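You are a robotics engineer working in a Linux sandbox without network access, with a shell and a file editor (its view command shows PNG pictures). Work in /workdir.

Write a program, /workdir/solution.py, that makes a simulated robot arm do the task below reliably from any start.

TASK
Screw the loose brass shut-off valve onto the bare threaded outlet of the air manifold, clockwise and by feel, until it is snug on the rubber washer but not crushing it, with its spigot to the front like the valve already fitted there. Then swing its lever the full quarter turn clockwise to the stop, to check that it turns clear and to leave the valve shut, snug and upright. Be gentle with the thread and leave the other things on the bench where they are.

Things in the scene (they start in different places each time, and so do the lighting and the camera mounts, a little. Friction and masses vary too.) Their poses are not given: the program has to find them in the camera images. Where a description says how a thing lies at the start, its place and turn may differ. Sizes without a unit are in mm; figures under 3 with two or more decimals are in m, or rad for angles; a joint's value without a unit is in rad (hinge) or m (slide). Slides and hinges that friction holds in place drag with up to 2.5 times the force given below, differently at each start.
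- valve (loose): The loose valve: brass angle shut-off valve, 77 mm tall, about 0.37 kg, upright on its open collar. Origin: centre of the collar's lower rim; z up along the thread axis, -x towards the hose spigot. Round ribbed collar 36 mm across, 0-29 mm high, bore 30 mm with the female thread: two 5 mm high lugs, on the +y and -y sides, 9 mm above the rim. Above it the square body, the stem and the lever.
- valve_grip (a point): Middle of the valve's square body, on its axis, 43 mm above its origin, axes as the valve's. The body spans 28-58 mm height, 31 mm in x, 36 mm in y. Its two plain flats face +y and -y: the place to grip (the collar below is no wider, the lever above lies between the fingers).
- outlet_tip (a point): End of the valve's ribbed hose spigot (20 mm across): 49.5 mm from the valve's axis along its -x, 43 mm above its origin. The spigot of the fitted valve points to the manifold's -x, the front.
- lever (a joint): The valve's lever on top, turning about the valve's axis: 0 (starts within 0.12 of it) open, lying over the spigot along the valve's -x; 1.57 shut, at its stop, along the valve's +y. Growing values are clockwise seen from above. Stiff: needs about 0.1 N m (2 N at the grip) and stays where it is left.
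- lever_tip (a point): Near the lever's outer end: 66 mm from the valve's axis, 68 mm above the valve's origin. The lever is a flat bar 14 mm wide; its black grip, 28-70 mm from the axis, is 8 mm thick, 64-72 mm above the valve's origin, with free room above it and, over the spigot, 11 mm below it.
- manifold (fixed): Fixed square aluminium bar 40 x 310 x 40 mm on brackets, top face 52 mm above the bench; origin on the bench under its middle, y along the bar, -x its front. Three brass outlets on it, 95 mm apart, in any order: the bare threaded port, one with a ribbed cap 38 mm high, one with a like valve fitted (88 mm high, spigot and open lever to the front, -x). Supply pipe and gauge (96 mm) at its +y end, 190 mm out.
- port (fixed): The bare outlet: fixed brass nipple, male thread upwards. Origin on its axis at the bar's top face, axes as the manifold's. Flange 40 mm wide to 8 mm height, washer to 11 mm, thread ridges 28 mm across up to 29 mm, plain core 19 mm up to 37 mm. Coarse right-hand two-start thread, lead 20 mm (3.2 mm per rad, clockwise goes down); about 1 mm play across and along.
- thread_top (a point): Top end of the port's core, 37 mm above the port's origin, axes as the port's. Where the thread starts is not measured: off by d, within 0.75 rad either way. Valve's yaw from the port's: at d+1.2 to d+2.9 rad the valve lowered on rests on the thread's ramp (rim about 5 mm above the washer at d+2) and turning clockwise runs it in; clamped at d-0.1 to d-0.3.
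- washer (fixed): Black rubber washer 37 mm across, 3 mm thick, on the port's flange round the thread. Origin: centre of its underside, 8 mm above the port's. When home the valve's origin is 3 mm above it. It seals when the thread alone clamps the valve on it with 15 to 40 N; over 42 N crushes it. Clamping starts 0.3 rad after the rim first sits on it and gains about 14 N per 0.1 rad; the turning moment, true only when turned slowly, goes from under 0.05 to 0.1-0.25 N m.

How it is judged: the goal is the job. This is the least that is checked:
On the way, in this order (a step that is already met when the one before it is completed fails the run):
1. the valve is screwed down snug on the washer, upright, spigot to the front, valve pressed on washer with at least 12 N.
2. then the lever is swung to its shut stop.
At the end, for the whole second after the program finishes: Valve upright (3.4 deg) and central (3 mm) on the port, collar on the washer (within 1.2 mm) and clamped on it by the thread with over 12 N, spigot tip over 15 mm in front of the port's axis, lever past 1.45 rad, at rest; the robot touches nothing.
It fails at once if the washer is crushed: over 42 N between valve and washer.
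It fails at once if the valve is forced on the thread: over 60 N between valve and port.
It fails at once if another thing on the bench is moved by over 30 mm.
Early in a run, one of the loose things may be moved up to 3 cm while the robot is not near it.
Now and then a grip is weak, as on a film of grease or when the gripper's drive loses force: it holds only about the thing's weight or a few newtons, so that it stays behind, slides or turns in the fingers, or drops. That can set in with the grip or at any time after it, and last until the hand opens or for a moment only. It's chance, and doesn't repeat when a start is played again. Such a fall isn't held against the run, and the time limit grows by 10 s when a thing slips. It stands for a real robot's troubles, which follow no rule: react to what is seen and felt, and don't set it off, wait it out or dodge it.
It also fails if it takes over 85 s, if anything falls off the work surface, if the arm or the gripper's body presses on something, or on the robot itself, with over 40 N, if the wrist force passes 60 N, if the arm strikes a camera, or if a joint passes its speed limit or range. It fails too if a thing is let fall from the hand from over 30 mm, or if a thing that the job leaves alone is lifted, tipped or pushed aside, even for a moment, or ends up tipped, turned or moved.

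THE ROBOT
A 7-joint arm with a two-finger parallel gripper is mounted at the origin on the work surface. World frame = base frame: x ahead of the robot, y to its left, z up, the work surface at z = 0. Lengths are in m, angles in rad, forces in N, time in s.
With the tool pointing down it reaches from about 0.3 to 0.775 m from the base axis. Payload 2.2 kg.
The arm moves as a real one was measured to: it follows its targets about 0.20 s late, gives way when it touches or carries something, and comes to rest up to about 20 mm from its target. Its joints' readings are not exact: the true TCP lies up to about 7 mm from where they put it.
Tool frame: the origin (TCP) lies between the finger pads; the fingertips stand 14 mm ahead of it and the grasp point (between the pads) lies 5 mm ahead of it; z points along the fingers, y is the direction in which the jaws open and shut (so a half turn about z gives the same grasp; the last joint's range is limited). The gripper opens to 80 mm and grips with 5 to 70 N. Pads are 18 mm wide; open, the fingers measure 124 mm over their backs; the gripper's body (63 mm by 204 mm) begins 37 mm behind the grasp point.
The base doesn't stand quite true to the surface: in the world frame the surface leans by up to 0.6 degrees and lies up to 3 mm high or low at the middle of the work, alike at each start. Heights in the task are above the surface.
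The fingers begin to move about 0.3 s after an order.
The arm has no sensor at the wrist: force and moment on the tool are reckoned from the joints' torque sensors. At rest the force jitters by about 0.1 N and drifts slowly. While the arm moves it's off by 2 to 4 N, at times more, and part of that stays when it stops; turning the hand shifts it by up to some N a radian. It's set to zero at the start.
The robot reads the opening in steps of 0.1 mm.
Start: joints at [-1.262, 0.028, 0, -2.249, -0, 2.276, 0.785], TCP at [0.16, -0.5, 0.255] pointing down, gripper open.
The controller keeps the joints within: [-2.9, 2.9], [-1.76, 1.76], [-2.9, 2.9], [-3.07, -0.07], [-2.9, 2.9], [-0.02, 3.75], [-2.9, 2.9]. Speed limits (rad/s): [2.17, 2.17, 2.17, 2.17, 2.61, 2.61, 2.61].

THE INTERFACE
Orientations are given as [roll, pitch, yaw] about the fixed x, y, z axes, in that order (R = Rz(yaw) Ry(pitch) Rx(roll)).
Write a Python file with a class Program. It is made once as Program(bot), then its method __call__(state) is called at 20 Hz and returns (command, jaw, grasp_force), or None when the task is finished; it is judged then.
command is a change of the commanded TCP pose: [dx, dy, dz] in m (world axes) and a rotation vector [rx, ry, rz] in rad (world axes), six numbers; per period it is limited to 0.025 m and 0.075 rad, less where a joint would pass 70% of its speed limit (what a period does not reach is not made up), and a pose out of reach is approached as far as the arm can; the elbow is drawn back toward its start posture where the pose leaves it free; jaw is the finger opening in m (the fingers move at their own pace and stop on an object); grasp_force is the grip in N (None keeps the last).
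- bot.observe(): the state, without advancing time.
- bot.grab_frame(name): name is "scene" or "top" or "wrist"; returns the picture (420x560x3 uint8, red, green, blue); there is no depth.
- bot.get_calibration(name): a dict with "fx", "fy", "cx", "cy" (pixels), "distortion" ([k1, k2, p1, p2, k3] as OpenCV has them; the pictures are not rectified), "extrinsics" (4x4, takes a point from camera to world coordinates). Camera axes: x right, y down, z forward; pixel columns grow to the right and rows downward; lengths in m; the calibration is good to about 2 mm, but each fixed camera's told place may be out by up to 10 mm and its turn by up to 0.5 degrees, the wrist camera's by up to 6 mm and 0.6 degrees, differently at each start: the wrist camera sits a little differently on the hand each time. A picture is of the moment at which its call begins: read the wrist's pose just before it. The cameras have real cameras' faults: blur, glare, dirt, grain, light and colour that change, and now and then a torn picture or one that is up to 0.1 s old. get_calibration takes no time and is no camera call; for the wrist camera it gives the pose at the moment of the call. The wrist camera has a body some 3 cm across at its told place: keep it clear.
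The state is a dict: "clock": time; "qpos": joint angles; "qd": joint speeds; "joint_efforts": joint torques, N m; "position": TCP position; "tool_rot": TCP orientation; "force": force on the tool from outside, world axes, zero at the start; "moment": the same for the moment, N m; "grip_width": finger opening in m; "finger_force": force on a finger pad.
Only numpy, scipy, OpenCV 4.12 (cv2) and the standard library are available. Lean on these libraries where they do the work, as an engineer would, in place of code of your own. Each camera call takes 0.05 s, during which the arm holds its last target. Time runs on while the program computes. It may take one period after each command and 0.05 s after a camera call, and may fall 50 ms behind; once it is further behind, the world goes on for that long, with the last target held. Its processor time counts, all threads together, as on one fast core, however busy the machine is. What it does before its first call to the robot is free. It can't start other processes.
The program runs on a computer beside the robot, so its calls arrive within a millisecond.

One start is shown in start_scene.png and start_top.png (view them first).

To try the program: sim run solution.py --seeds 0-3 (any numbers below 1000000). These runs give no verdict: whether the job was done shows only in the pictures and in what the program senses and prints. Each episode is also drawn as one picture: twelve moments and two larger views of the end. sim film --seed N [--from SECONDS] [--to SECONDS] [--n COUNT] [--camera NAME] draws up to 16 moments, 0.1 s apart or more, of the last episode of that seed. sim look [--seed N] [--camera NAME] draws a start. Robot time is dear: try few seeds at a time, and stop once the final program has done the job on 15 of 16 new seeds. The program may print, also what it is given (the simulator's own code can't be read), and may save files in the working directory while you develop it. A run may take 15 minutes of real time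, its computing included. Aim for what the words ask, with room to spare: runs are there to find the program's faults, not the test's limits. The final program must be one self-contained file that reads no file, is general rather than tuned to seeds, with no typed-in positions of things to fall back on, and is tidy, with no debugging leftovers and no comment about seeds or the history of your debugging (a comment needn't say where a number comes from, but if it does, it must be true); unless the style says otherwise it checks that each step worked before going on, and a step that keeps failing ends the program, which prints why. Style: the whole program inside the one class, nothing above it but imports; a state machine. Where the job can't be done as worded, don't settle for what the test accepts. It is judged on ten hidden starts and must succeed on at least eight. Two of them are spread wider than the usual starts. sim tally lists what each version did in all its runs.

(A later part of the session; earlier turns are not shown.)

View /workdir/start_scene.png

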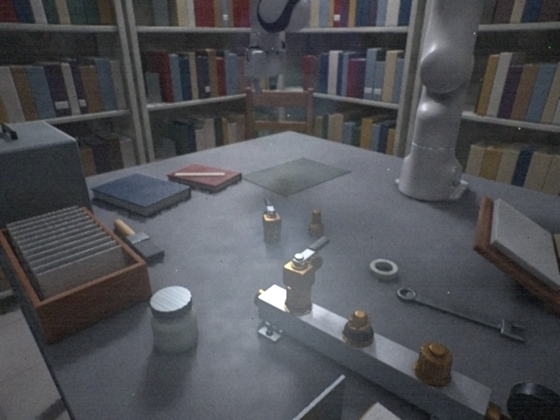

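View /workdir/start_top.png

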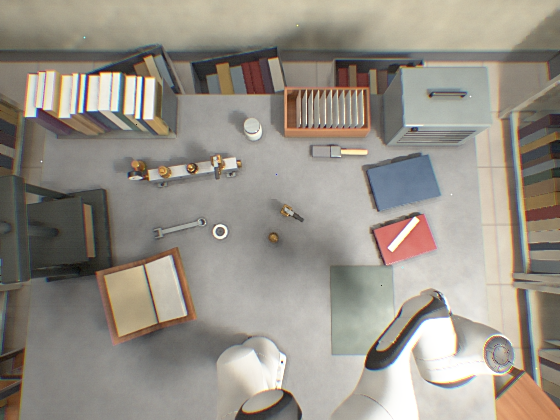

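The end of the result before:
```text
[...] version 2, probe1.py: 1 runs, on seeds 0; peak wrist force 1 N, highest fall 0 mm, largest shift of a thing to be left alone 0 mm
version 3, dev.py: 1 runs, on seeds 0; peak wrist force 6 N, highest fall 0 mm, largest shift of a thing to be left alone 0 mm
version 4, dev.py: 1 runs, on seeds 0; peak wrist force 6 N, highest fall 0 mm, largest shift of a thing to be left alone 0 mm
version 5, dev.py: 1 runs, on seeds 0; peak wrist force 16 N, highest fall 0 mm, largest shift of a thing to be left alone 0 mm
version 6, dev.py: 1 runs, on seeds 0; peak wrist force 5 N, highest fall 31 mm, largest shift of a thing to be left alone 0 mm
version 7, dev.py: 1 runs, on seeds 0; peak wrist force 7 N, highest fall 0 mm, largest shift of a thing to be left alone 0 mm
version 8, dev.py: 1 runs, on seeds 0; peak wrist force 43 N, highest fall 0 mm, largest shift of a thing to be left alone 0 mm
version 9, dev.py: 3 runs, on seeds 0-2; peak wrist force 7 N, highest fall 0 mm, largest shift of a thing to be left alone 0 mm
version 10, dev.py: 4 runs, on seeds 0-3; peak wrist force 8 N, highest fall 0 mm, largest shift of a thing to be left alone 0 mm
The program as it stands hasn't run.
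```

```bash
cd /workdir && cat out.txt; cat pl.py; ls -lt data | head; ls -t pics | head
```

View /workdir/m.png

```text
seed 0: ran (51.97 s, 1.07 s of it while the program computed)
  peaks (forces smoothed over 0.04 s; joint_speed as a share of its limit): {'wrist_N': 7.66, 'joint_speed': 0.49}
  printed:
    log data/r32614_.pkl
    [0.0] survey
    [0.55, 0.71, 0.47, 0.51] [ 0.5368 -0.1713  0.      0.      0.      5.969   0.    ]
    [3.1] find_port
    ('fitted', 'cap', 'port') [0.84, 0.94, 0.84] -0.2399999999999991 [0.0465 0.1903]
    [6.4] measure_port
    port 0.9947643979057592 [ 0.6065  0.1888  0.0576  0.      0.     -0.24    0.    ] [-0.002  -0.0042 -0.0005  0.0005 -0.0004  0.    ]
    [12.1] measure_valve
    valve 0.86365807056427 0.7751196172248804 [ 0.5463 -0.181   0.001   0.      0.      6.2474  0.1208]
    valve 0.7716701902748414 [ 0.5472 -0.1795  0.0017  0.      0.      6.2538  0.1245] [-0.0008 -0.0041 -0.0003  0.0072 -0.0045 -0.0016] portz 0.052894410017465796
    [16.5] grasp
    held [-0.0014  0.      0.0542] [-0.0013 -0.0001  0.0008  0.0002  0.0004 -0.0004] 0.035768 49.744699001312256
    [19.7] lift
    inhand [ 0.0786 -0.3964  0.0271 -0.0019] 0.7548076923076923 0.7163461538461539
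    [20.4] carry
    inhand [ 0.0838 -0.4311 -0.0583  0.08  ] 0.6618357487922706 0.7163461538461539
    [23.5] seat
    seated 0.007486668890984288 [ 0.0005 -0.0005 -0.0066 -0.0008  0.0003  0.0002]
    [27.2] run_in
    touch -0.4099999999999959 0.0005106412889042122 0.0004562390534821187 0.05963060237720186
    [35.4] tighten
    home yaw -0.9901481330309351 -0.7504465517249306
    [38.9] inspect
    fitted [ 0.607   0.1887  0.0659  0.      0.     -0.9051  0.1074] 0.7314814814814815 dir -1.012443120271328
    [41.9] swing
    stop 1.5914797976192228 [1.7972 1.798  1.7989 1.8012 1.8061 1.8124 1.8185 1.8241 1.8285 1.8324 1.8378 2.47  ]
    fitted [ 0.6071  0.1878  0.0657  0.      0.     -0.8992  1.5235] 0.7536764705882353 dir -2.4227399038408888
    [50.4] end
seed 1: ran (57.88 s, 1.52 s of it while the program computed)
  peaks (forces smoothed over 0.04 s; joint_speed as a share of its limit): {'wrist_N': 7.99, 'joint_speed': 0.49}
  printed:
    log data/r32613_.pkl
    [0.0] survey
    [0.53, 0.64, 0.45, 0.37, 0.0] [ 0.5567 -0.2918  0.      0.      0.      0.      0.    ]
    [3.2] find_port
    ('port', 'cap', 'fitted') [0.68, 0.92, 0.84] 0.040000000000001146 [-0.0098  0.1949]
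    [7.1] measure_port
    port 0.8617021276595744 [0.631  0.0949 0.0575 0.     0.     0.04   0.    ] [ 0.0029 -0.0028 -0.      0.0009  0.0017  0.    ]
    [12.0] measure_valve
    valve 0.8269005417823792 0.755868544600939 [ 0.5653 -0.2872 -0.0029  0.      0.      0.0649  0.0135]
    valve 0.39669421487603307 [ 0.5653 -0.2861 -0.0023  0.      0.      0.0547  0.0173] [ 0.0018 -0.0027  0.0001  0.0071  0.0047  0.0013] portz 0.056844084760328525
    The two views of the valve disagree; going on with measure_valve.
    valve 0.8317446112632751 0.7370892018779343 [ 0.5651 -0.2869 -0.0032  0.      0.      0.067   0.0165]
    valve 0.5714285714285714 [ 0.5653 -0.2837 -0.0032  0.      0.      0.0757  0.0136] [ 0.0023 -0.0037 -0.0004  0.0088  0.0025  0.0005] portz 0.05768578629750227
    [22.7] grasp
    held [-0.0019 -0.      0.0537] [-0.0019  0.0003  0.0013  0.0003  0.0004  0.0004] 0.035768 49.72944438457489
    [26.5] lift
    inhand [ 1.244  -2.6553  0.6192 -1.6963] 0.5492957746478874 0.5095238095238095
    [27.2] carry
    inhand [ 1.1978 -2.6895  1.0238  0.2439] 0.5619047619047619 0.5095238095238095
    [30.4] seat
    seated -2.9088988203265775e-05 [-0.0002 -0.     -0.007  -0.0005  0.0017  0.0004]
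    [34.5] run_in
    touch 0.29500000000000487 -0.004574390208568813 0.0004776776537361027 0.08498738995838279
    [40.4] tighten
    home yaw 0.08107363764523814 0.030882197374565747
    [43.6] inspect
    fitted [0.6288 0.0961 0.0627 0.     0.     0.1489 0.0092] 0.6468842729970327 dir 0.1396815209332778
    [47.5] swing
    stop 1.6295021854572131 [1.2373 1.2374 1.233  1.2329 1.2417 1.2408 1.246  1.2446 1.2485 1.248  1.4848 2.0208]
    fitted [0.6302 0.0965 0.0626 0.     0.     0.1555 1.5724] 0.6568265682656826 dir -1.416834483518299
    [56.3] end
seed 2: ran (62.22 s, 1.27 s of it while the program computed)
  peaks (forces smoothed over 0.04 s; joint_speed as a share of its limit): {'wrist_N': 8.44, 'joint_speed': 0.5}
  printed:
    log data/r32615_.pkl
    [0.0] survey
    [0.56, 0.82, 0.37, 0.27] [ 0.508  -0.198   0.      0.      0.      3.1416  0.    ]
    [3.2] find_port
    ('cap', 'fitted', 'port') [0.93, 0.88, 0.59] -0.19999999999999907 [0.0381 0.1883]
    [6.1] measure_port
    port 1.0 [ 0.5755  0.209   0.0555  0.      0.     -0.2     0.    ] [-0.0016 -0.0054 -0.0012  0.0006 -0.0007 -0.    ]
    [11.6] measure_valve
    valve 0.8393637537956238 0.6948356807511737 [ 0.5155 -0.1909 -0.003   0.      0.      3.2534  0.0498]
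    valve 0.7348643006263048 [ 0.5144 -0.1884 -0.0013  0.      0.      3.259   0.0493] [-0.0004 -0.0056 -0.001   0.0092 -0.0041 -0.0014] portz 0.053854439305692975
    [17.1] grasp
    held [-0.0012 -0.      0.0541] [-0.0012  0.0002  0.0009 -0.0005  0.0007 -0.0066] 0.035768 49.868683218955994
    [20.3] turn_round
    [22.0] let_go
    [23.4] measure_valve
    valve 0.8870771527290344 0.8790697674418605 [ 0.5155 -0.1911 -0.0022  0.      0.      2.4458  0.0524]
    valve 0.7484536082474227 [ 0.5141 -0.1905 -0.0011  0.      0.      2.4616  0.0551] [-0.0011 -0.0044 -0.0004  0.0129 -0.0064 -0.0021] portz 0.05365370496011008
    [27.9] grasp
    held [ 0.0011 -0.      0.0533] [-0.0013  0.0002  0.0017 -0.0008  0.0001  0.0004] 0.035768 49.968037605285645
    [31.7] lift
    inhand [-0.0053 -0.2404  0.0064 -0.1578] 0.8597285067873304 0.8721461187214612
    [32.4] carry
    inhand [0.0586 0.0039 0.0587 0.1332] 0.730593607305936 0.8721461187214612
    [35.5] seat
    seated 0.005380196860476805 [-0.0001  0.0006 -0.0062 -0.0017  0.002  -0.0009]
    [39.3] run_in
    touch 0.22000000000000447 0.0005169280960983791 0.0002723169614022025 0.10149478641451504
    [45.4] tighten
    home yaw -0.33512979064216275 -0.13543384207207435
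    [48.9] inspect
    fitted [ 0.5745  0.2095  0.0622  0.      0.     -0.3308  0.0464] 0.6819571865443425 dir -0.3771850456657846
    [52.0] swing
    stop 1.5882681025326317 [1.4163 1.4288 1.442  1.4476 1.4468 1.4469 1.4474 1.4484 1.4497 1.5832 1.7963 1.9005]
    fitted [ 0.5761  0.2099  0.0628  0.      0.     -0.3231  1.5285] 0.6436363636363637 dir -1.8515409113349057
    [60.6] end
seed 3: ran (48.44 s, 0.89 s of it while the program computed)
  peaks (forces smoothed over 0.04 s; joint_speed as a share of its limit): {'wrist_N': 7.57, 'joint_speed': 0.49}
  printed:
    log data/r32616_.pkl
    [0.0] survey
    [0.62, 0.9, 0.53, 0.24] [ 0.5717 -0.3517  0.      0.      0.      2.1991  0.    ]
    [2.9] find_port
    ('port', 'fitted', 'cap') [0.82, 0.91, 0.88] 0.040000000000001146 [-0.0013  0.1947]
    [6.6] measure_port
    port 0.9947916666666666 [0.6106 0.0921 0.0582 0.     0.     0.04   0.    ] [-0.0006 -0.001   0.0007 -0.0004 -0.0006 -0.0001]
    [11.5] measure_valve
    valve 0.8663411140441895 0.7534246575342466 [ 0.5739 -0.3428  0.0028  0.      0.      2.2824  0.0339]
    valve 0.7402862985685071 [ 0.5745 -0.3411  0.0027  0.      0.      2.3079  0.0499] [-0.001  -0.0006  0.0008  0.0109 -0.0011 -0.0001] portz 0.05253756001571144
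    [17.1] grasp
    held [ 0.0006 -0.      0.056 ] [-0.0004  0.     -0.001   0.0025  0.0039 -0.0004] 0.035768 49.97419595718384
    [20.3] lift
    inhand [ 0.3074 -0.3794  0.1661 -0.2737] 0.5833333333333334 0.5691699604743083
    [21.0] carry
    inhand [ 0.6811 -0.3319  0.3327 -0.1581] 0.5198412698412699 0.5691699604743083
    [24.2] seat
    seated 0.003535772434949333 [-0.0011  0.0004 -0.0069 -0.0004  0.0002  0.0045]
    [28.1] run_in
    touch 0.8500000000000058 -1.010870330757363e-05 0.00018472575509323463 0.10766465650117035
    [32.1] tighten
    home yaw 0.6014197789218518 0.5948159268599772
    [35.3] inspect
    fitted [0.609  0.0923 0.0651 0.     0.     0.6029 0.068 ] 0.7970149253731343 dir 0.5348874092597098
    [38.3] swing
    stop 1.6172080419323855 [1.5783 1.5788 1.5795 1.5806 1.5815 1.584  1.5855 1.5872 1.5898 1.592  1.5944 2.0661]
    fitted [0.6104 0.0929 0.0659 0.     0.     0.6037 1.5755] 0.7152777777777778 dir -0.97179118360449
    [46.9] end
seed 0 drawn, picture: /workdir/pics/film_15_0.png
seed 1 drawn, picture: /workdir/pics/film_15_1.png
seed 2 drawn, picture: /workdir/pics/film_15_2.png
seed 3 drawn, picture: /workdir/pics/film_15_3.png
4 run
import pickle,sys,numpy as np,cv2,glob,os
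from scipy.spatial.transform import Rotation as Ro
np.set_printoptions(precision=3,suppress=True,linewidth=220)
def load(f):
    if not os.path.exists(f): f=glob.glob(f'data/r{f}_*')[0]
    d=pickle.load(open(f,'rb')); L=d['log']
    for k in L[0]['st']: d[k]=np.array([l['st'][k] for l in L])
    for k in('goal','trim','ph','jaw'): d[k]=np.array([l[k] for l in L])
    d['t']=d['clock']; d['R']=Ro.from_euler('xyz',d['tool_rot']); d['yaw']=np.unwrap(d['tool_rot'][:,2])
    d['sp']=np.array([l['sent'][0] for l in L]); d['sR']=Ro.from_matrix([l['sent'][1] for l in L])
    G=np.vstack([d['goal'][:1]]*7+[d['goal']]); n=len(L); g=np.c_[sum(G[k:k+n,:3] for k in(1,2,3,4))/4,sum(G[k:k+n,3] for k in range(4))/4]; d['g']=g
    d['ep']=(d['position']-g[:,:3])*1000; d['er']=(d['R']*Ro.from_euler('xyz',np.c_[np.full(len(g),np.pi),0*g[:,3],g[:,3]]).inv()).as_rotvec()*1000
    return d
def plot(t,panels,f='m.png',W=1700,H=190):
    im=np.full((H*len(panels),W,3),255,np.uint8); col=[(0,0,220),(0,150,0),(220,0,0),(0,0,0),(200,0,200),(0,160,220)]
    X=60+(t-t[0])/(np.ptp(t)+1e-9)*(W-70)
    for i,p in enumerate(panels):
        n,y=p[:2]; y=np.asarray(y,float).reshape(len(t),-1); lo,hi=p[2] if len(p)>2 else (np.nanmin(y),np.nanmax(y)); hi=max(hi,lo+1e-6)
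        Y=lambda v:i*H+H-8-(np.clip(v,lo,hi)-lo)/(hi-lo)*(H-16)
        st=10**np.floor(np.log10((hi-lo)/2.5)); st*=1 if (hi-lo)/st<8 else 2 if (hi-lo)/st<16 else 5
        for v in np.arange(np.ceil(lo/st)*st,hi+1e-9,st): cv2.line(im,(60,int(Y(v))),(W,int(Y(v))),(220,)*3); cv2.putText(im,'%.4g'%round(v,8),(2,int(Y(v))+4),0,.4,(0,0,0))
        ts=10**np.floor(np.log10(np.ptp(t)/4))
        for v in np.arange(np.ceil(t[0]/ts)*ts,t[-1],ts): x=int(60+(v-t[0])/np.ptp(t)*(W-70)); cv2.line(im,(x,i*H),(x,i*H+H),(225,)*3); cv2.putText(im,'%.3g'%v,(x,i*H+H-2),0,.35,(90,)*3)
        for k in range(y.shape[1]): cv2.polylines(im,[np.int32(np.c_[X,Y(y[:,k])]*4)],False,col[k%6],1,cv2.LINE_AA,2)
        cv2.putText(im,n,(70,i*H+16),0,.55,(0,0,0)); cv2.line(im,(0,i*H),(W,i*H),(0,0,0))
    cv2.imwrite(f,im)
if __name__=='__main__':
    d=load(sys.argv[1]); m=(d['t']>=float(sys.argv[2]))&(d['t']<=float(sys.argv[3]))
    plot(d['t'][m],[('z mm',d['position'][m,2]*1000),('yaw',d['yaw'][m]),('pos err',d['ep'][m],(-6,6)),('rot err',d['er'][m],(-30,30)),('trim',d['trim'][m,:3]*1000),('force',d['force'][m]),('moment',d['moment'][m]),('qd',d['qd'][m],(-.3,.3)),('width,ff',np.c_[d['grip_width'][m]*1000,d['finger_force'][m]])])
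total 139564
-rw-r--r-- 1 agent agent 11593560 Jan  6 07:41 r32615_.pkl
-rw-r--r-- 1 agent agent 10012448 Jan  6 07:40 r32614_.pkl
-rw-r--r-- 1 agent agent 11514597 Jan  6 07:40 r32613_.pkl
-rw-r--r-- 1 agent agent  9954962 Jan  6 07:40 r32616_.pkl
-rw-r--r-- 1 agent agent 11439815 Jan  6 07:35 r8_24663.pkl
-rw-r--r-- 1 agent agent  9587648 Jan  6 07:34 r8_24659.pkl
-rw-r--r-- 1 agent agent  8195124 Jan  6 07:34 r10_24660.pkl
-rw-r--r-- 1 agent agent  7602144 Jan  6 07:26 r7_22958.pkl
-rw-r--r-- 1 agent agent 10947882 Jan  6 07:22 r6_20462.pkl
film_15_3.png
film_15_2.png
film_15_1.png
film_15_0.png
part_1_1.png
film_11_2.png
film_11_1.png
film_11_0.png
film_8_0.png
film_7_0.png
```

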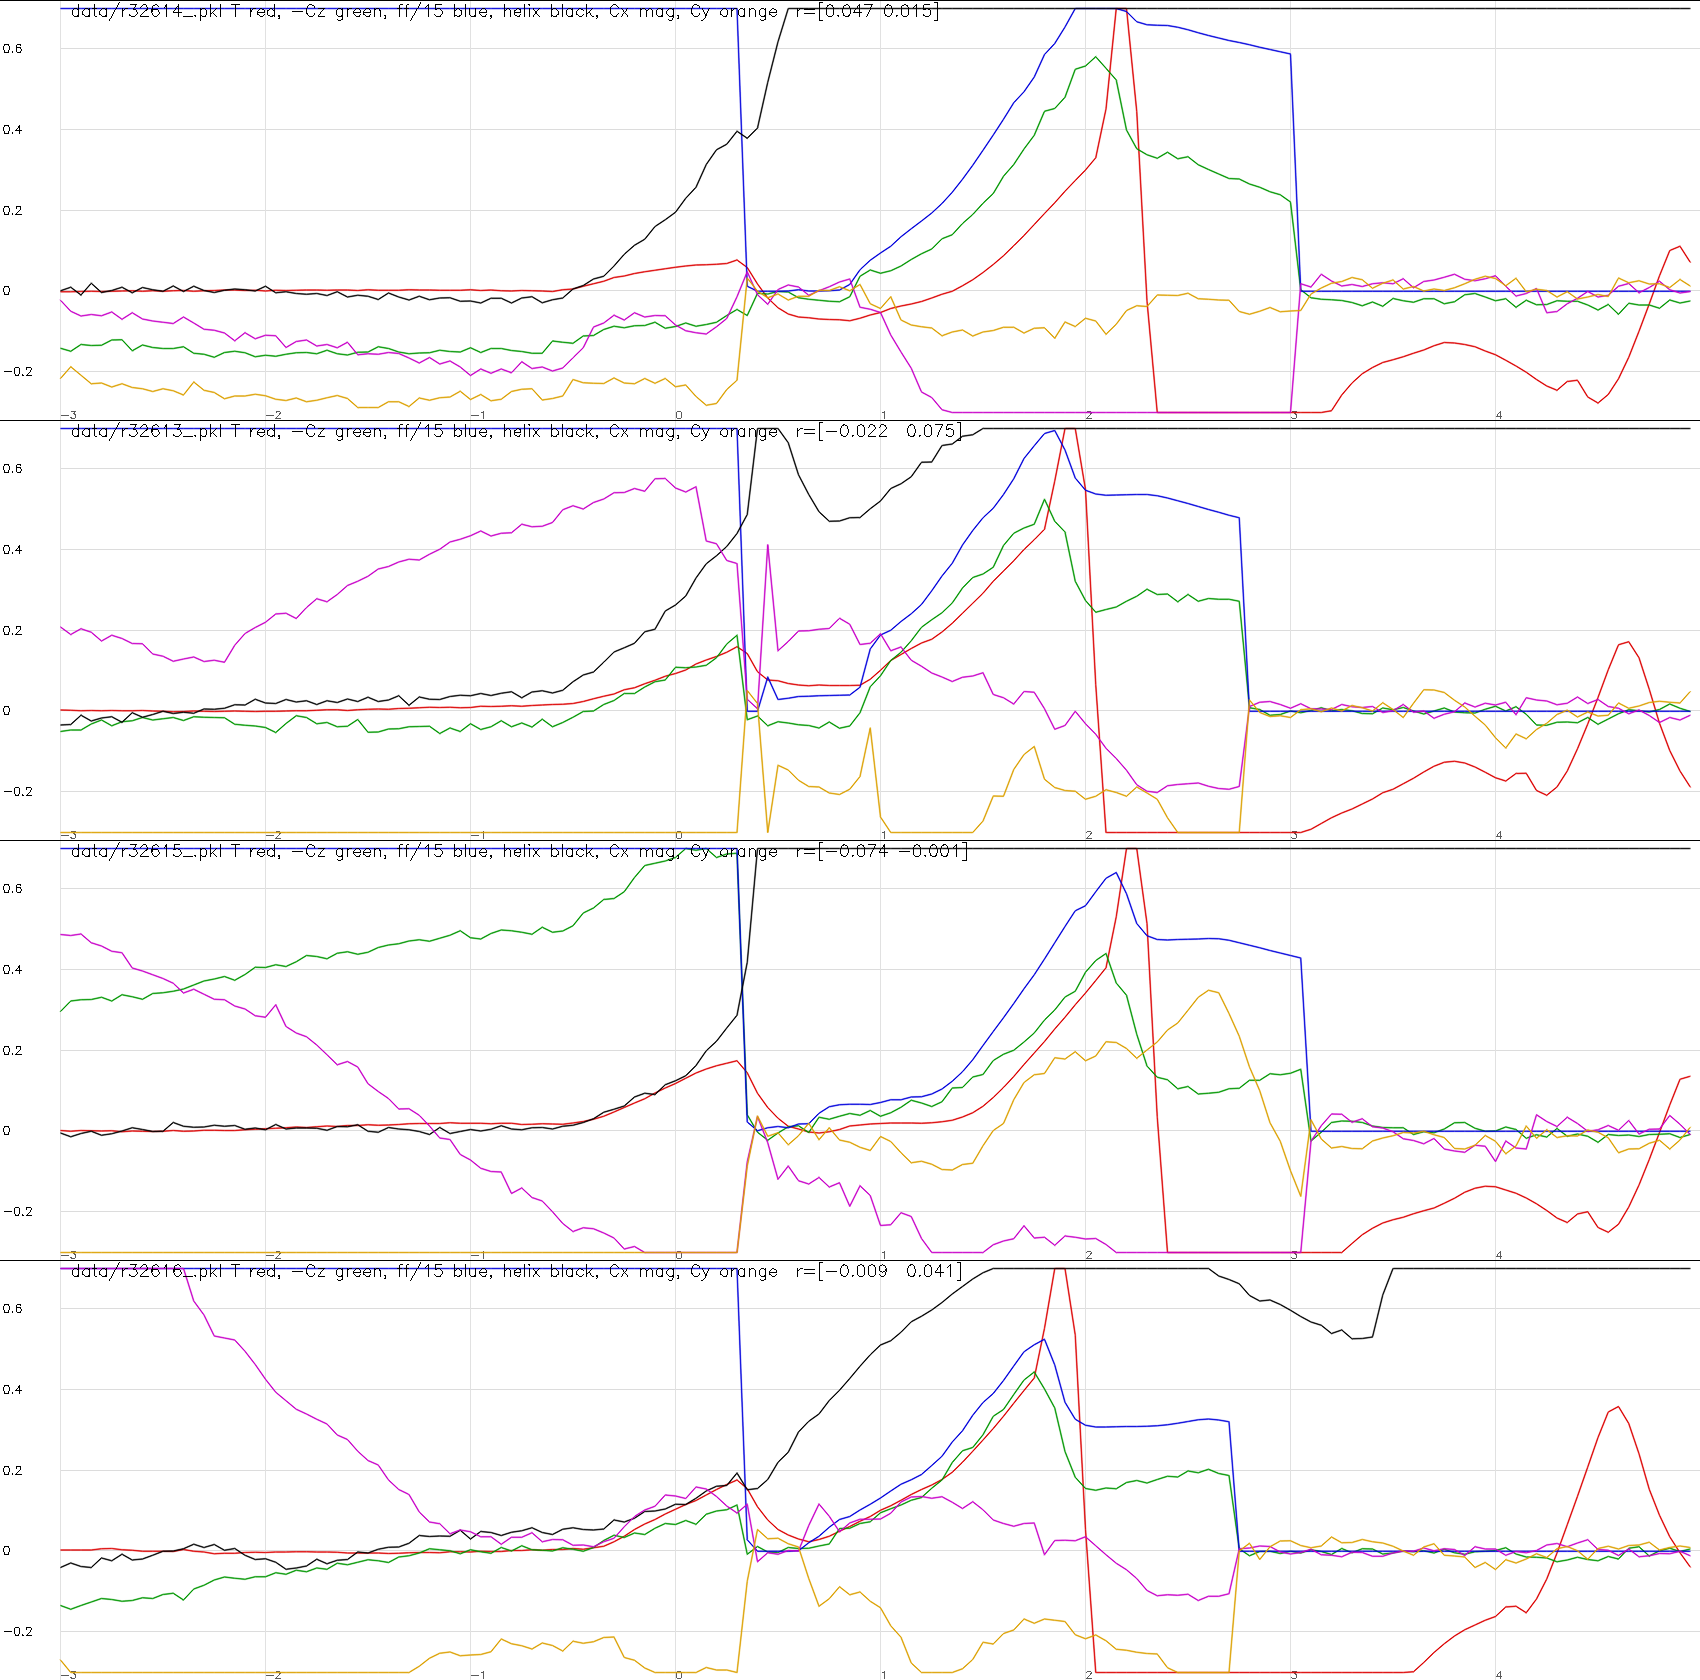

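```bash
cd /workdir && cat > tq2.py <<'E'
from pl import *
P=[]
for f in sys.argv[1:]:
    d=load(f); t=d['t']; k=np.flatnonzero(d['ph']=='tighten')
    if not len(k): continue
    i=np.clip(np.arange(k[0]-100,k[0]+60),0,len(t)-1); T=d['er'][i,2]*.027; T-=T[50]
    T7=27*(-d['g'][i,3]-d['qpos'][i,6]); T7-=T7[50]
    e=d['joint_efforts'][i,6]; e=e-e[45:55].mean()
    P.append(('%s T red, T7 green, eff7 blue, width-36 /10 black'%f,np.c_[T,T7,e,(d['grip_width'][i]*1000-36)/10],(-.3,.7)))
    P.append(('trim xy mm, tilt/4 mrad',np.c_[d['trim'][i,:2]*1000,d['trim'][i,3:5]*250]-np.r_[d['trim'][d['ph']=='run_in'][0,:2]*1000,d['trim'][d['ph']=='run_in'][0,3:5]*250]))
plot(np.arange(-100,60)*.05,P,H=min(420,1900//len(P)))
E
python3 tq2.py data/r32614_.pkl data/r32613_.pkl data/r32615_.pkl data/r32616_.pkl
```

View /workdir/m.png

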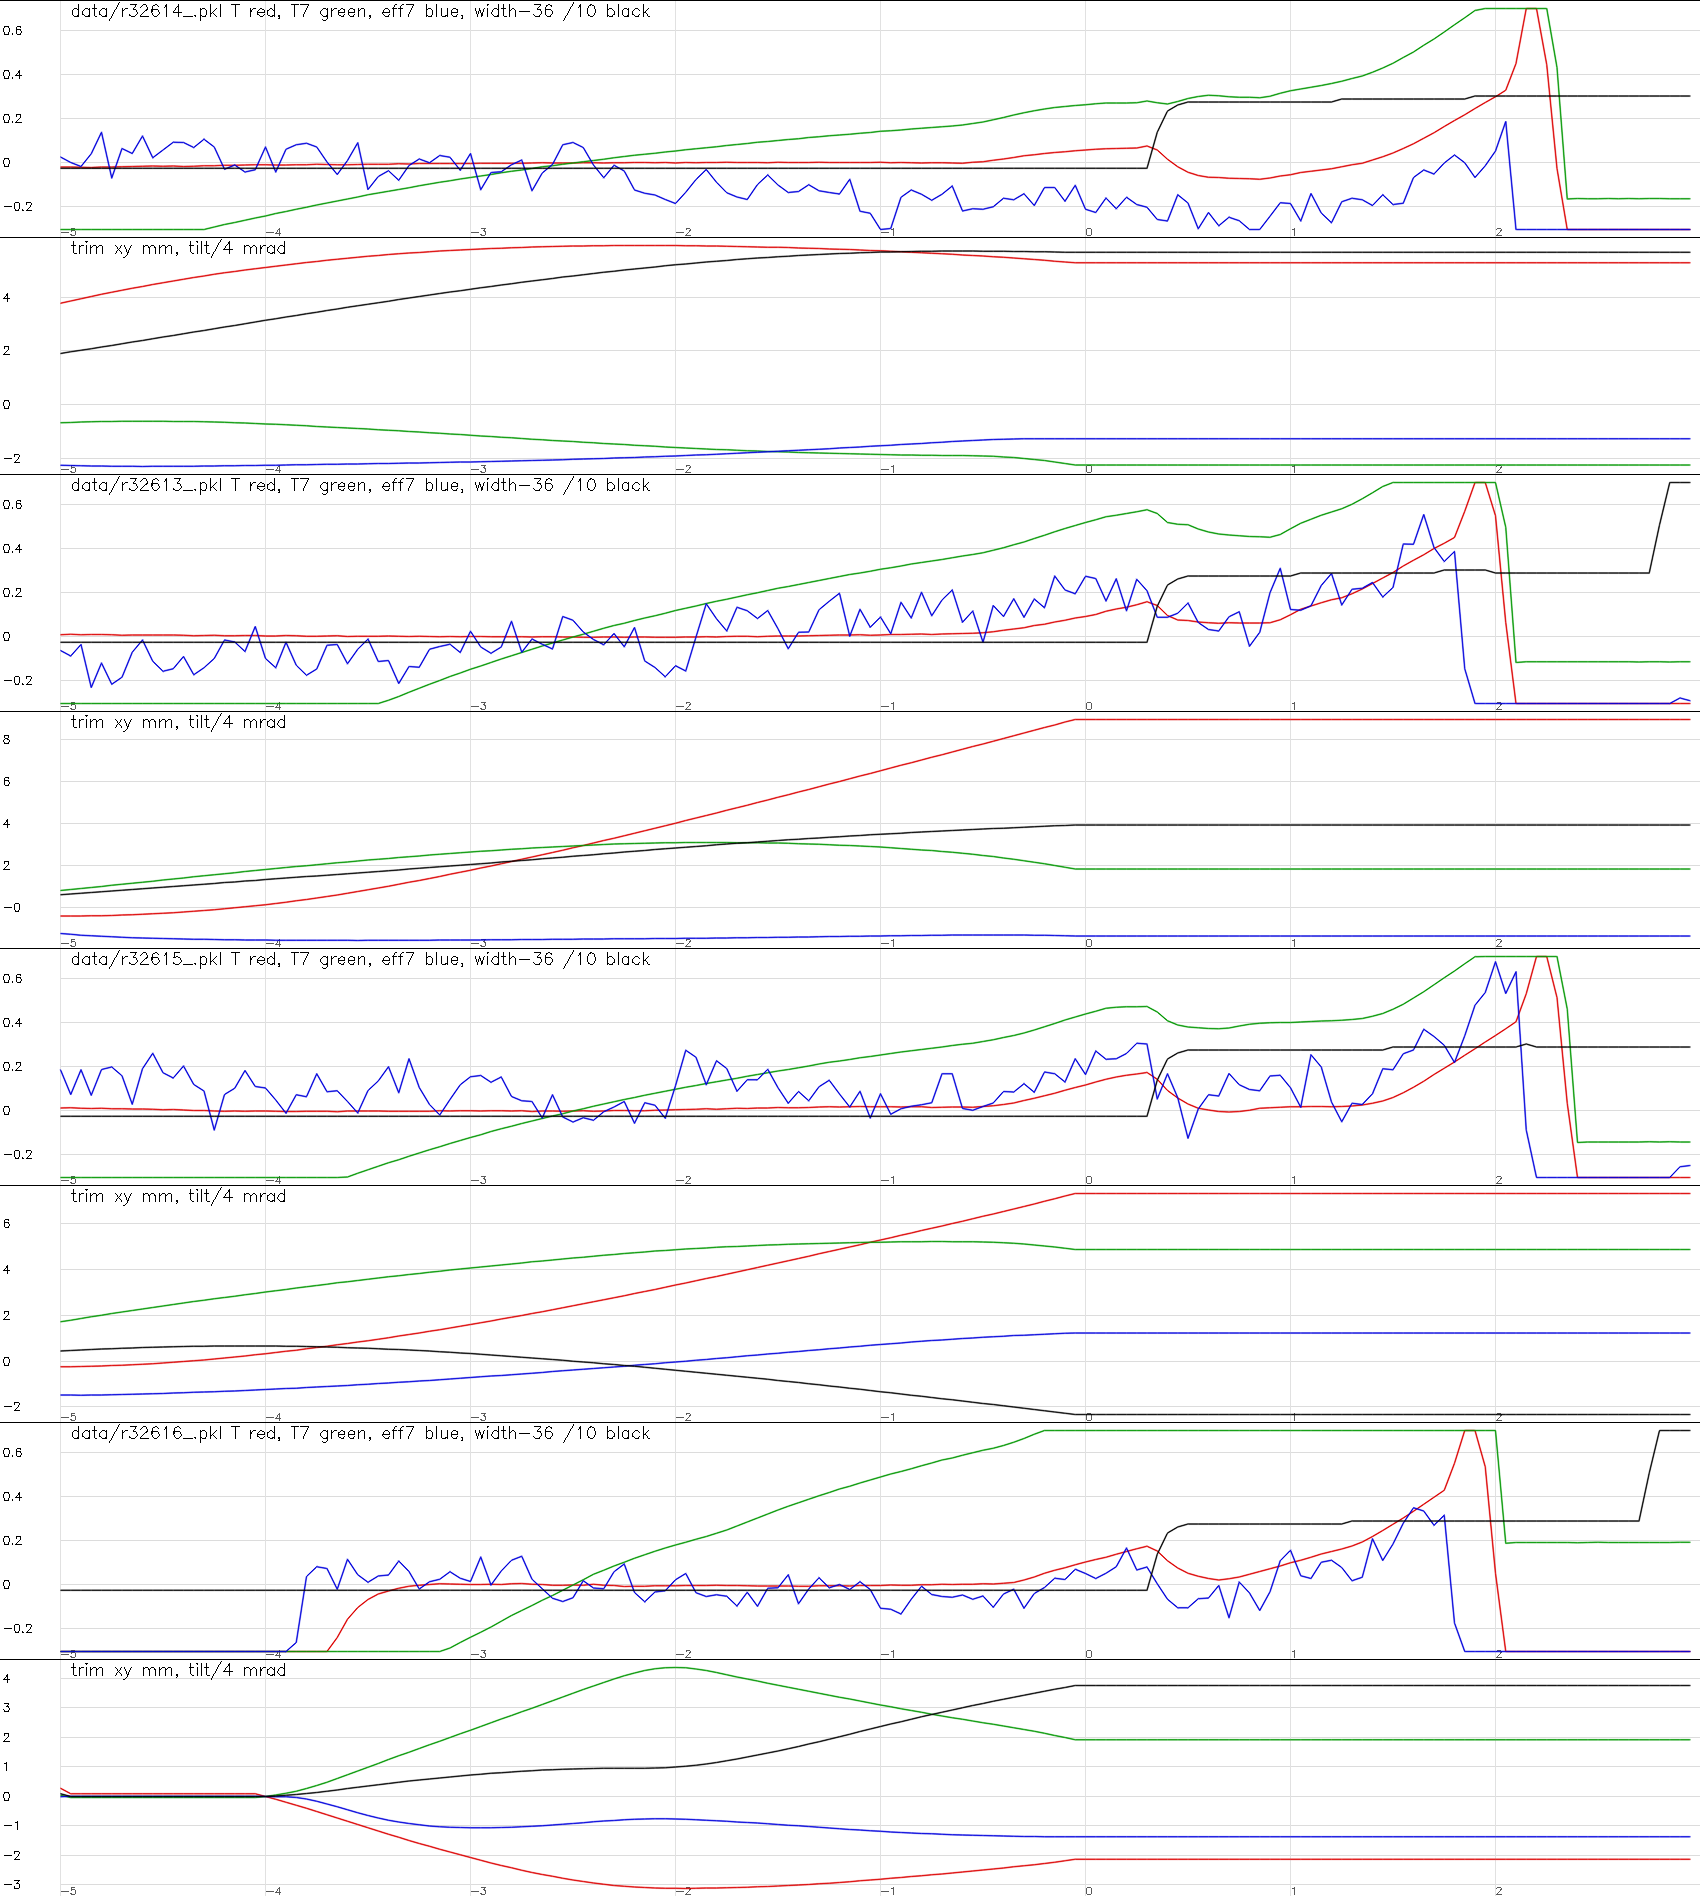

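```bash
cd /workdir && cat > tq2.py <<'E'
from pl import *
P=[]
for f in sys.argv[1:]:
    d=load(f); t=d['t']; k=np.flatnonzero(d['ph']=='tighten')
    if not len(k): continue
    i=np.clip(np.arange(k[0]-100,k[0]+60),0,len(t)-1); T=d['er'][i,2]*.027; T-=T[50]
    W=d['position']-d['R'].apply([0,0,.21]); a=np.arctan2(W[:,1],W[:,0])
    sW=d['sp']-d['sR'].apply([0,0,.21]); sa=np.arctan2(sW[:,1],sW[:,0]); sa=np.r_[[sa[0]]*5,sa[:-5]]
    T2=T-27*a[i]; T2-=T2[50]
    T3=T-27*(a-sa)[i]; T3-=T3[50]
    P.append(('%s T red, T-az green, T-(az-sent az) blue, ff/15 black'%f,np.c_[T,T2,T3,d['finger_force'][i]/15],(-.3,.7)))
plot(np.arange(-100,60)*.05,P,H=min(420,1900//len(P)))
E
python3 tq2.py data/r32614_.pkl data/r32613_.pkl data/r32615_.pkl data/r32616_.pkl
```

View /workdir/m.png

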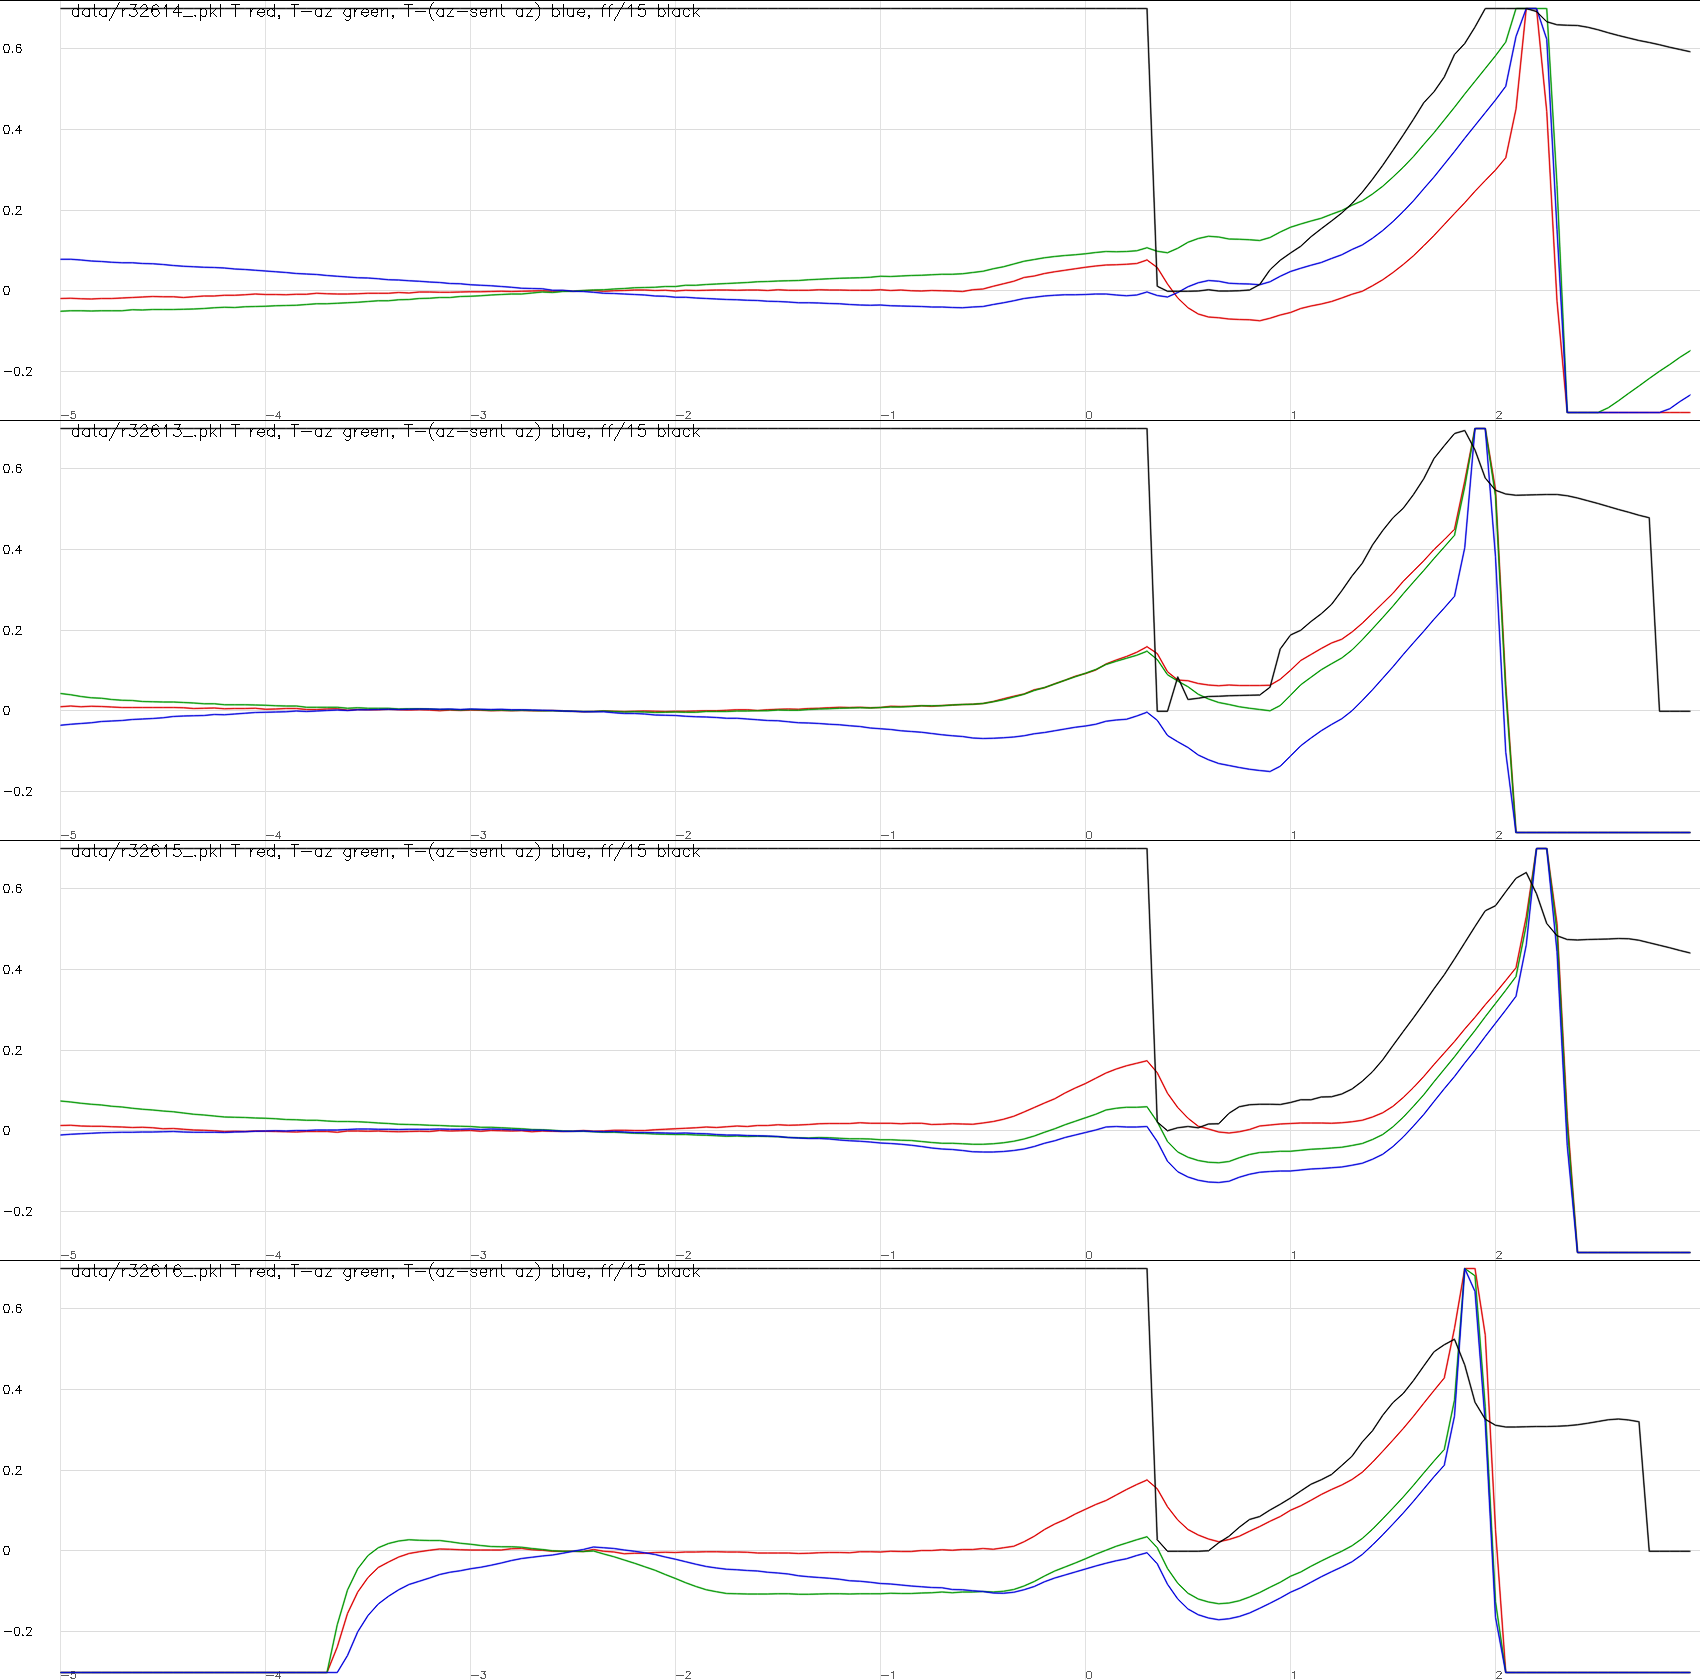

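```bash
cd /workdir && cat > tq3.py <<'E'
from pl import *
P=[]
for f in sys.argv[1:]:
    d=load(f); t=d['t']; k=np.flatnonzero(d['ph']=='tighten')
    if not len(k): continue
    i=np.clip(np.arange(k[0]-20,k[0]+70),0,len(t)-1); T=d['er'][i,2]*.027; T-=T[30:36].min()
    z=k[-1]-2
    F=d['R'][i].inv().apply(d['force'][i]-d['force'][z-3:z].mean(0)); M=d['R'][i].inv().apply(d['moment'][i]-d['moment'][z-3:z].mean(0))
    p=d['R'][i].inv().apply(d['position'][i]-d['position'][k[0]])*1000; e=d['R'][i].inv().apply(d['er'][i]*[1,1,0])
    P.append(('%s F xyz (tool), 10T black, 10Mx mag, 10My orange'%f,np.c_[F,10*T,10*M[:,:2]],(-8,8)))
    P.append(('pos xyz mm (tool), tilt/5',np.c_[p,e[:,:2]/5],(-3,3)))
plot(np.arange(-20,70)*.05,P,H=min(420,1900//len(P)))
s,c,_,_=d['shots'][-1]; print(Ro.from_euler('xyz',s['tool_rot']).inv().apply(np.array(c['extrinsics'])[:3,3]-s['position']))
E
python3 tq3.py data/r32614_.pkl data/r32613_.pkl data/r32615_.pkl data/r32616_.pkl
```

View /workdir/m.png

```text
[ 0.068 -0.006 -0.078]
```

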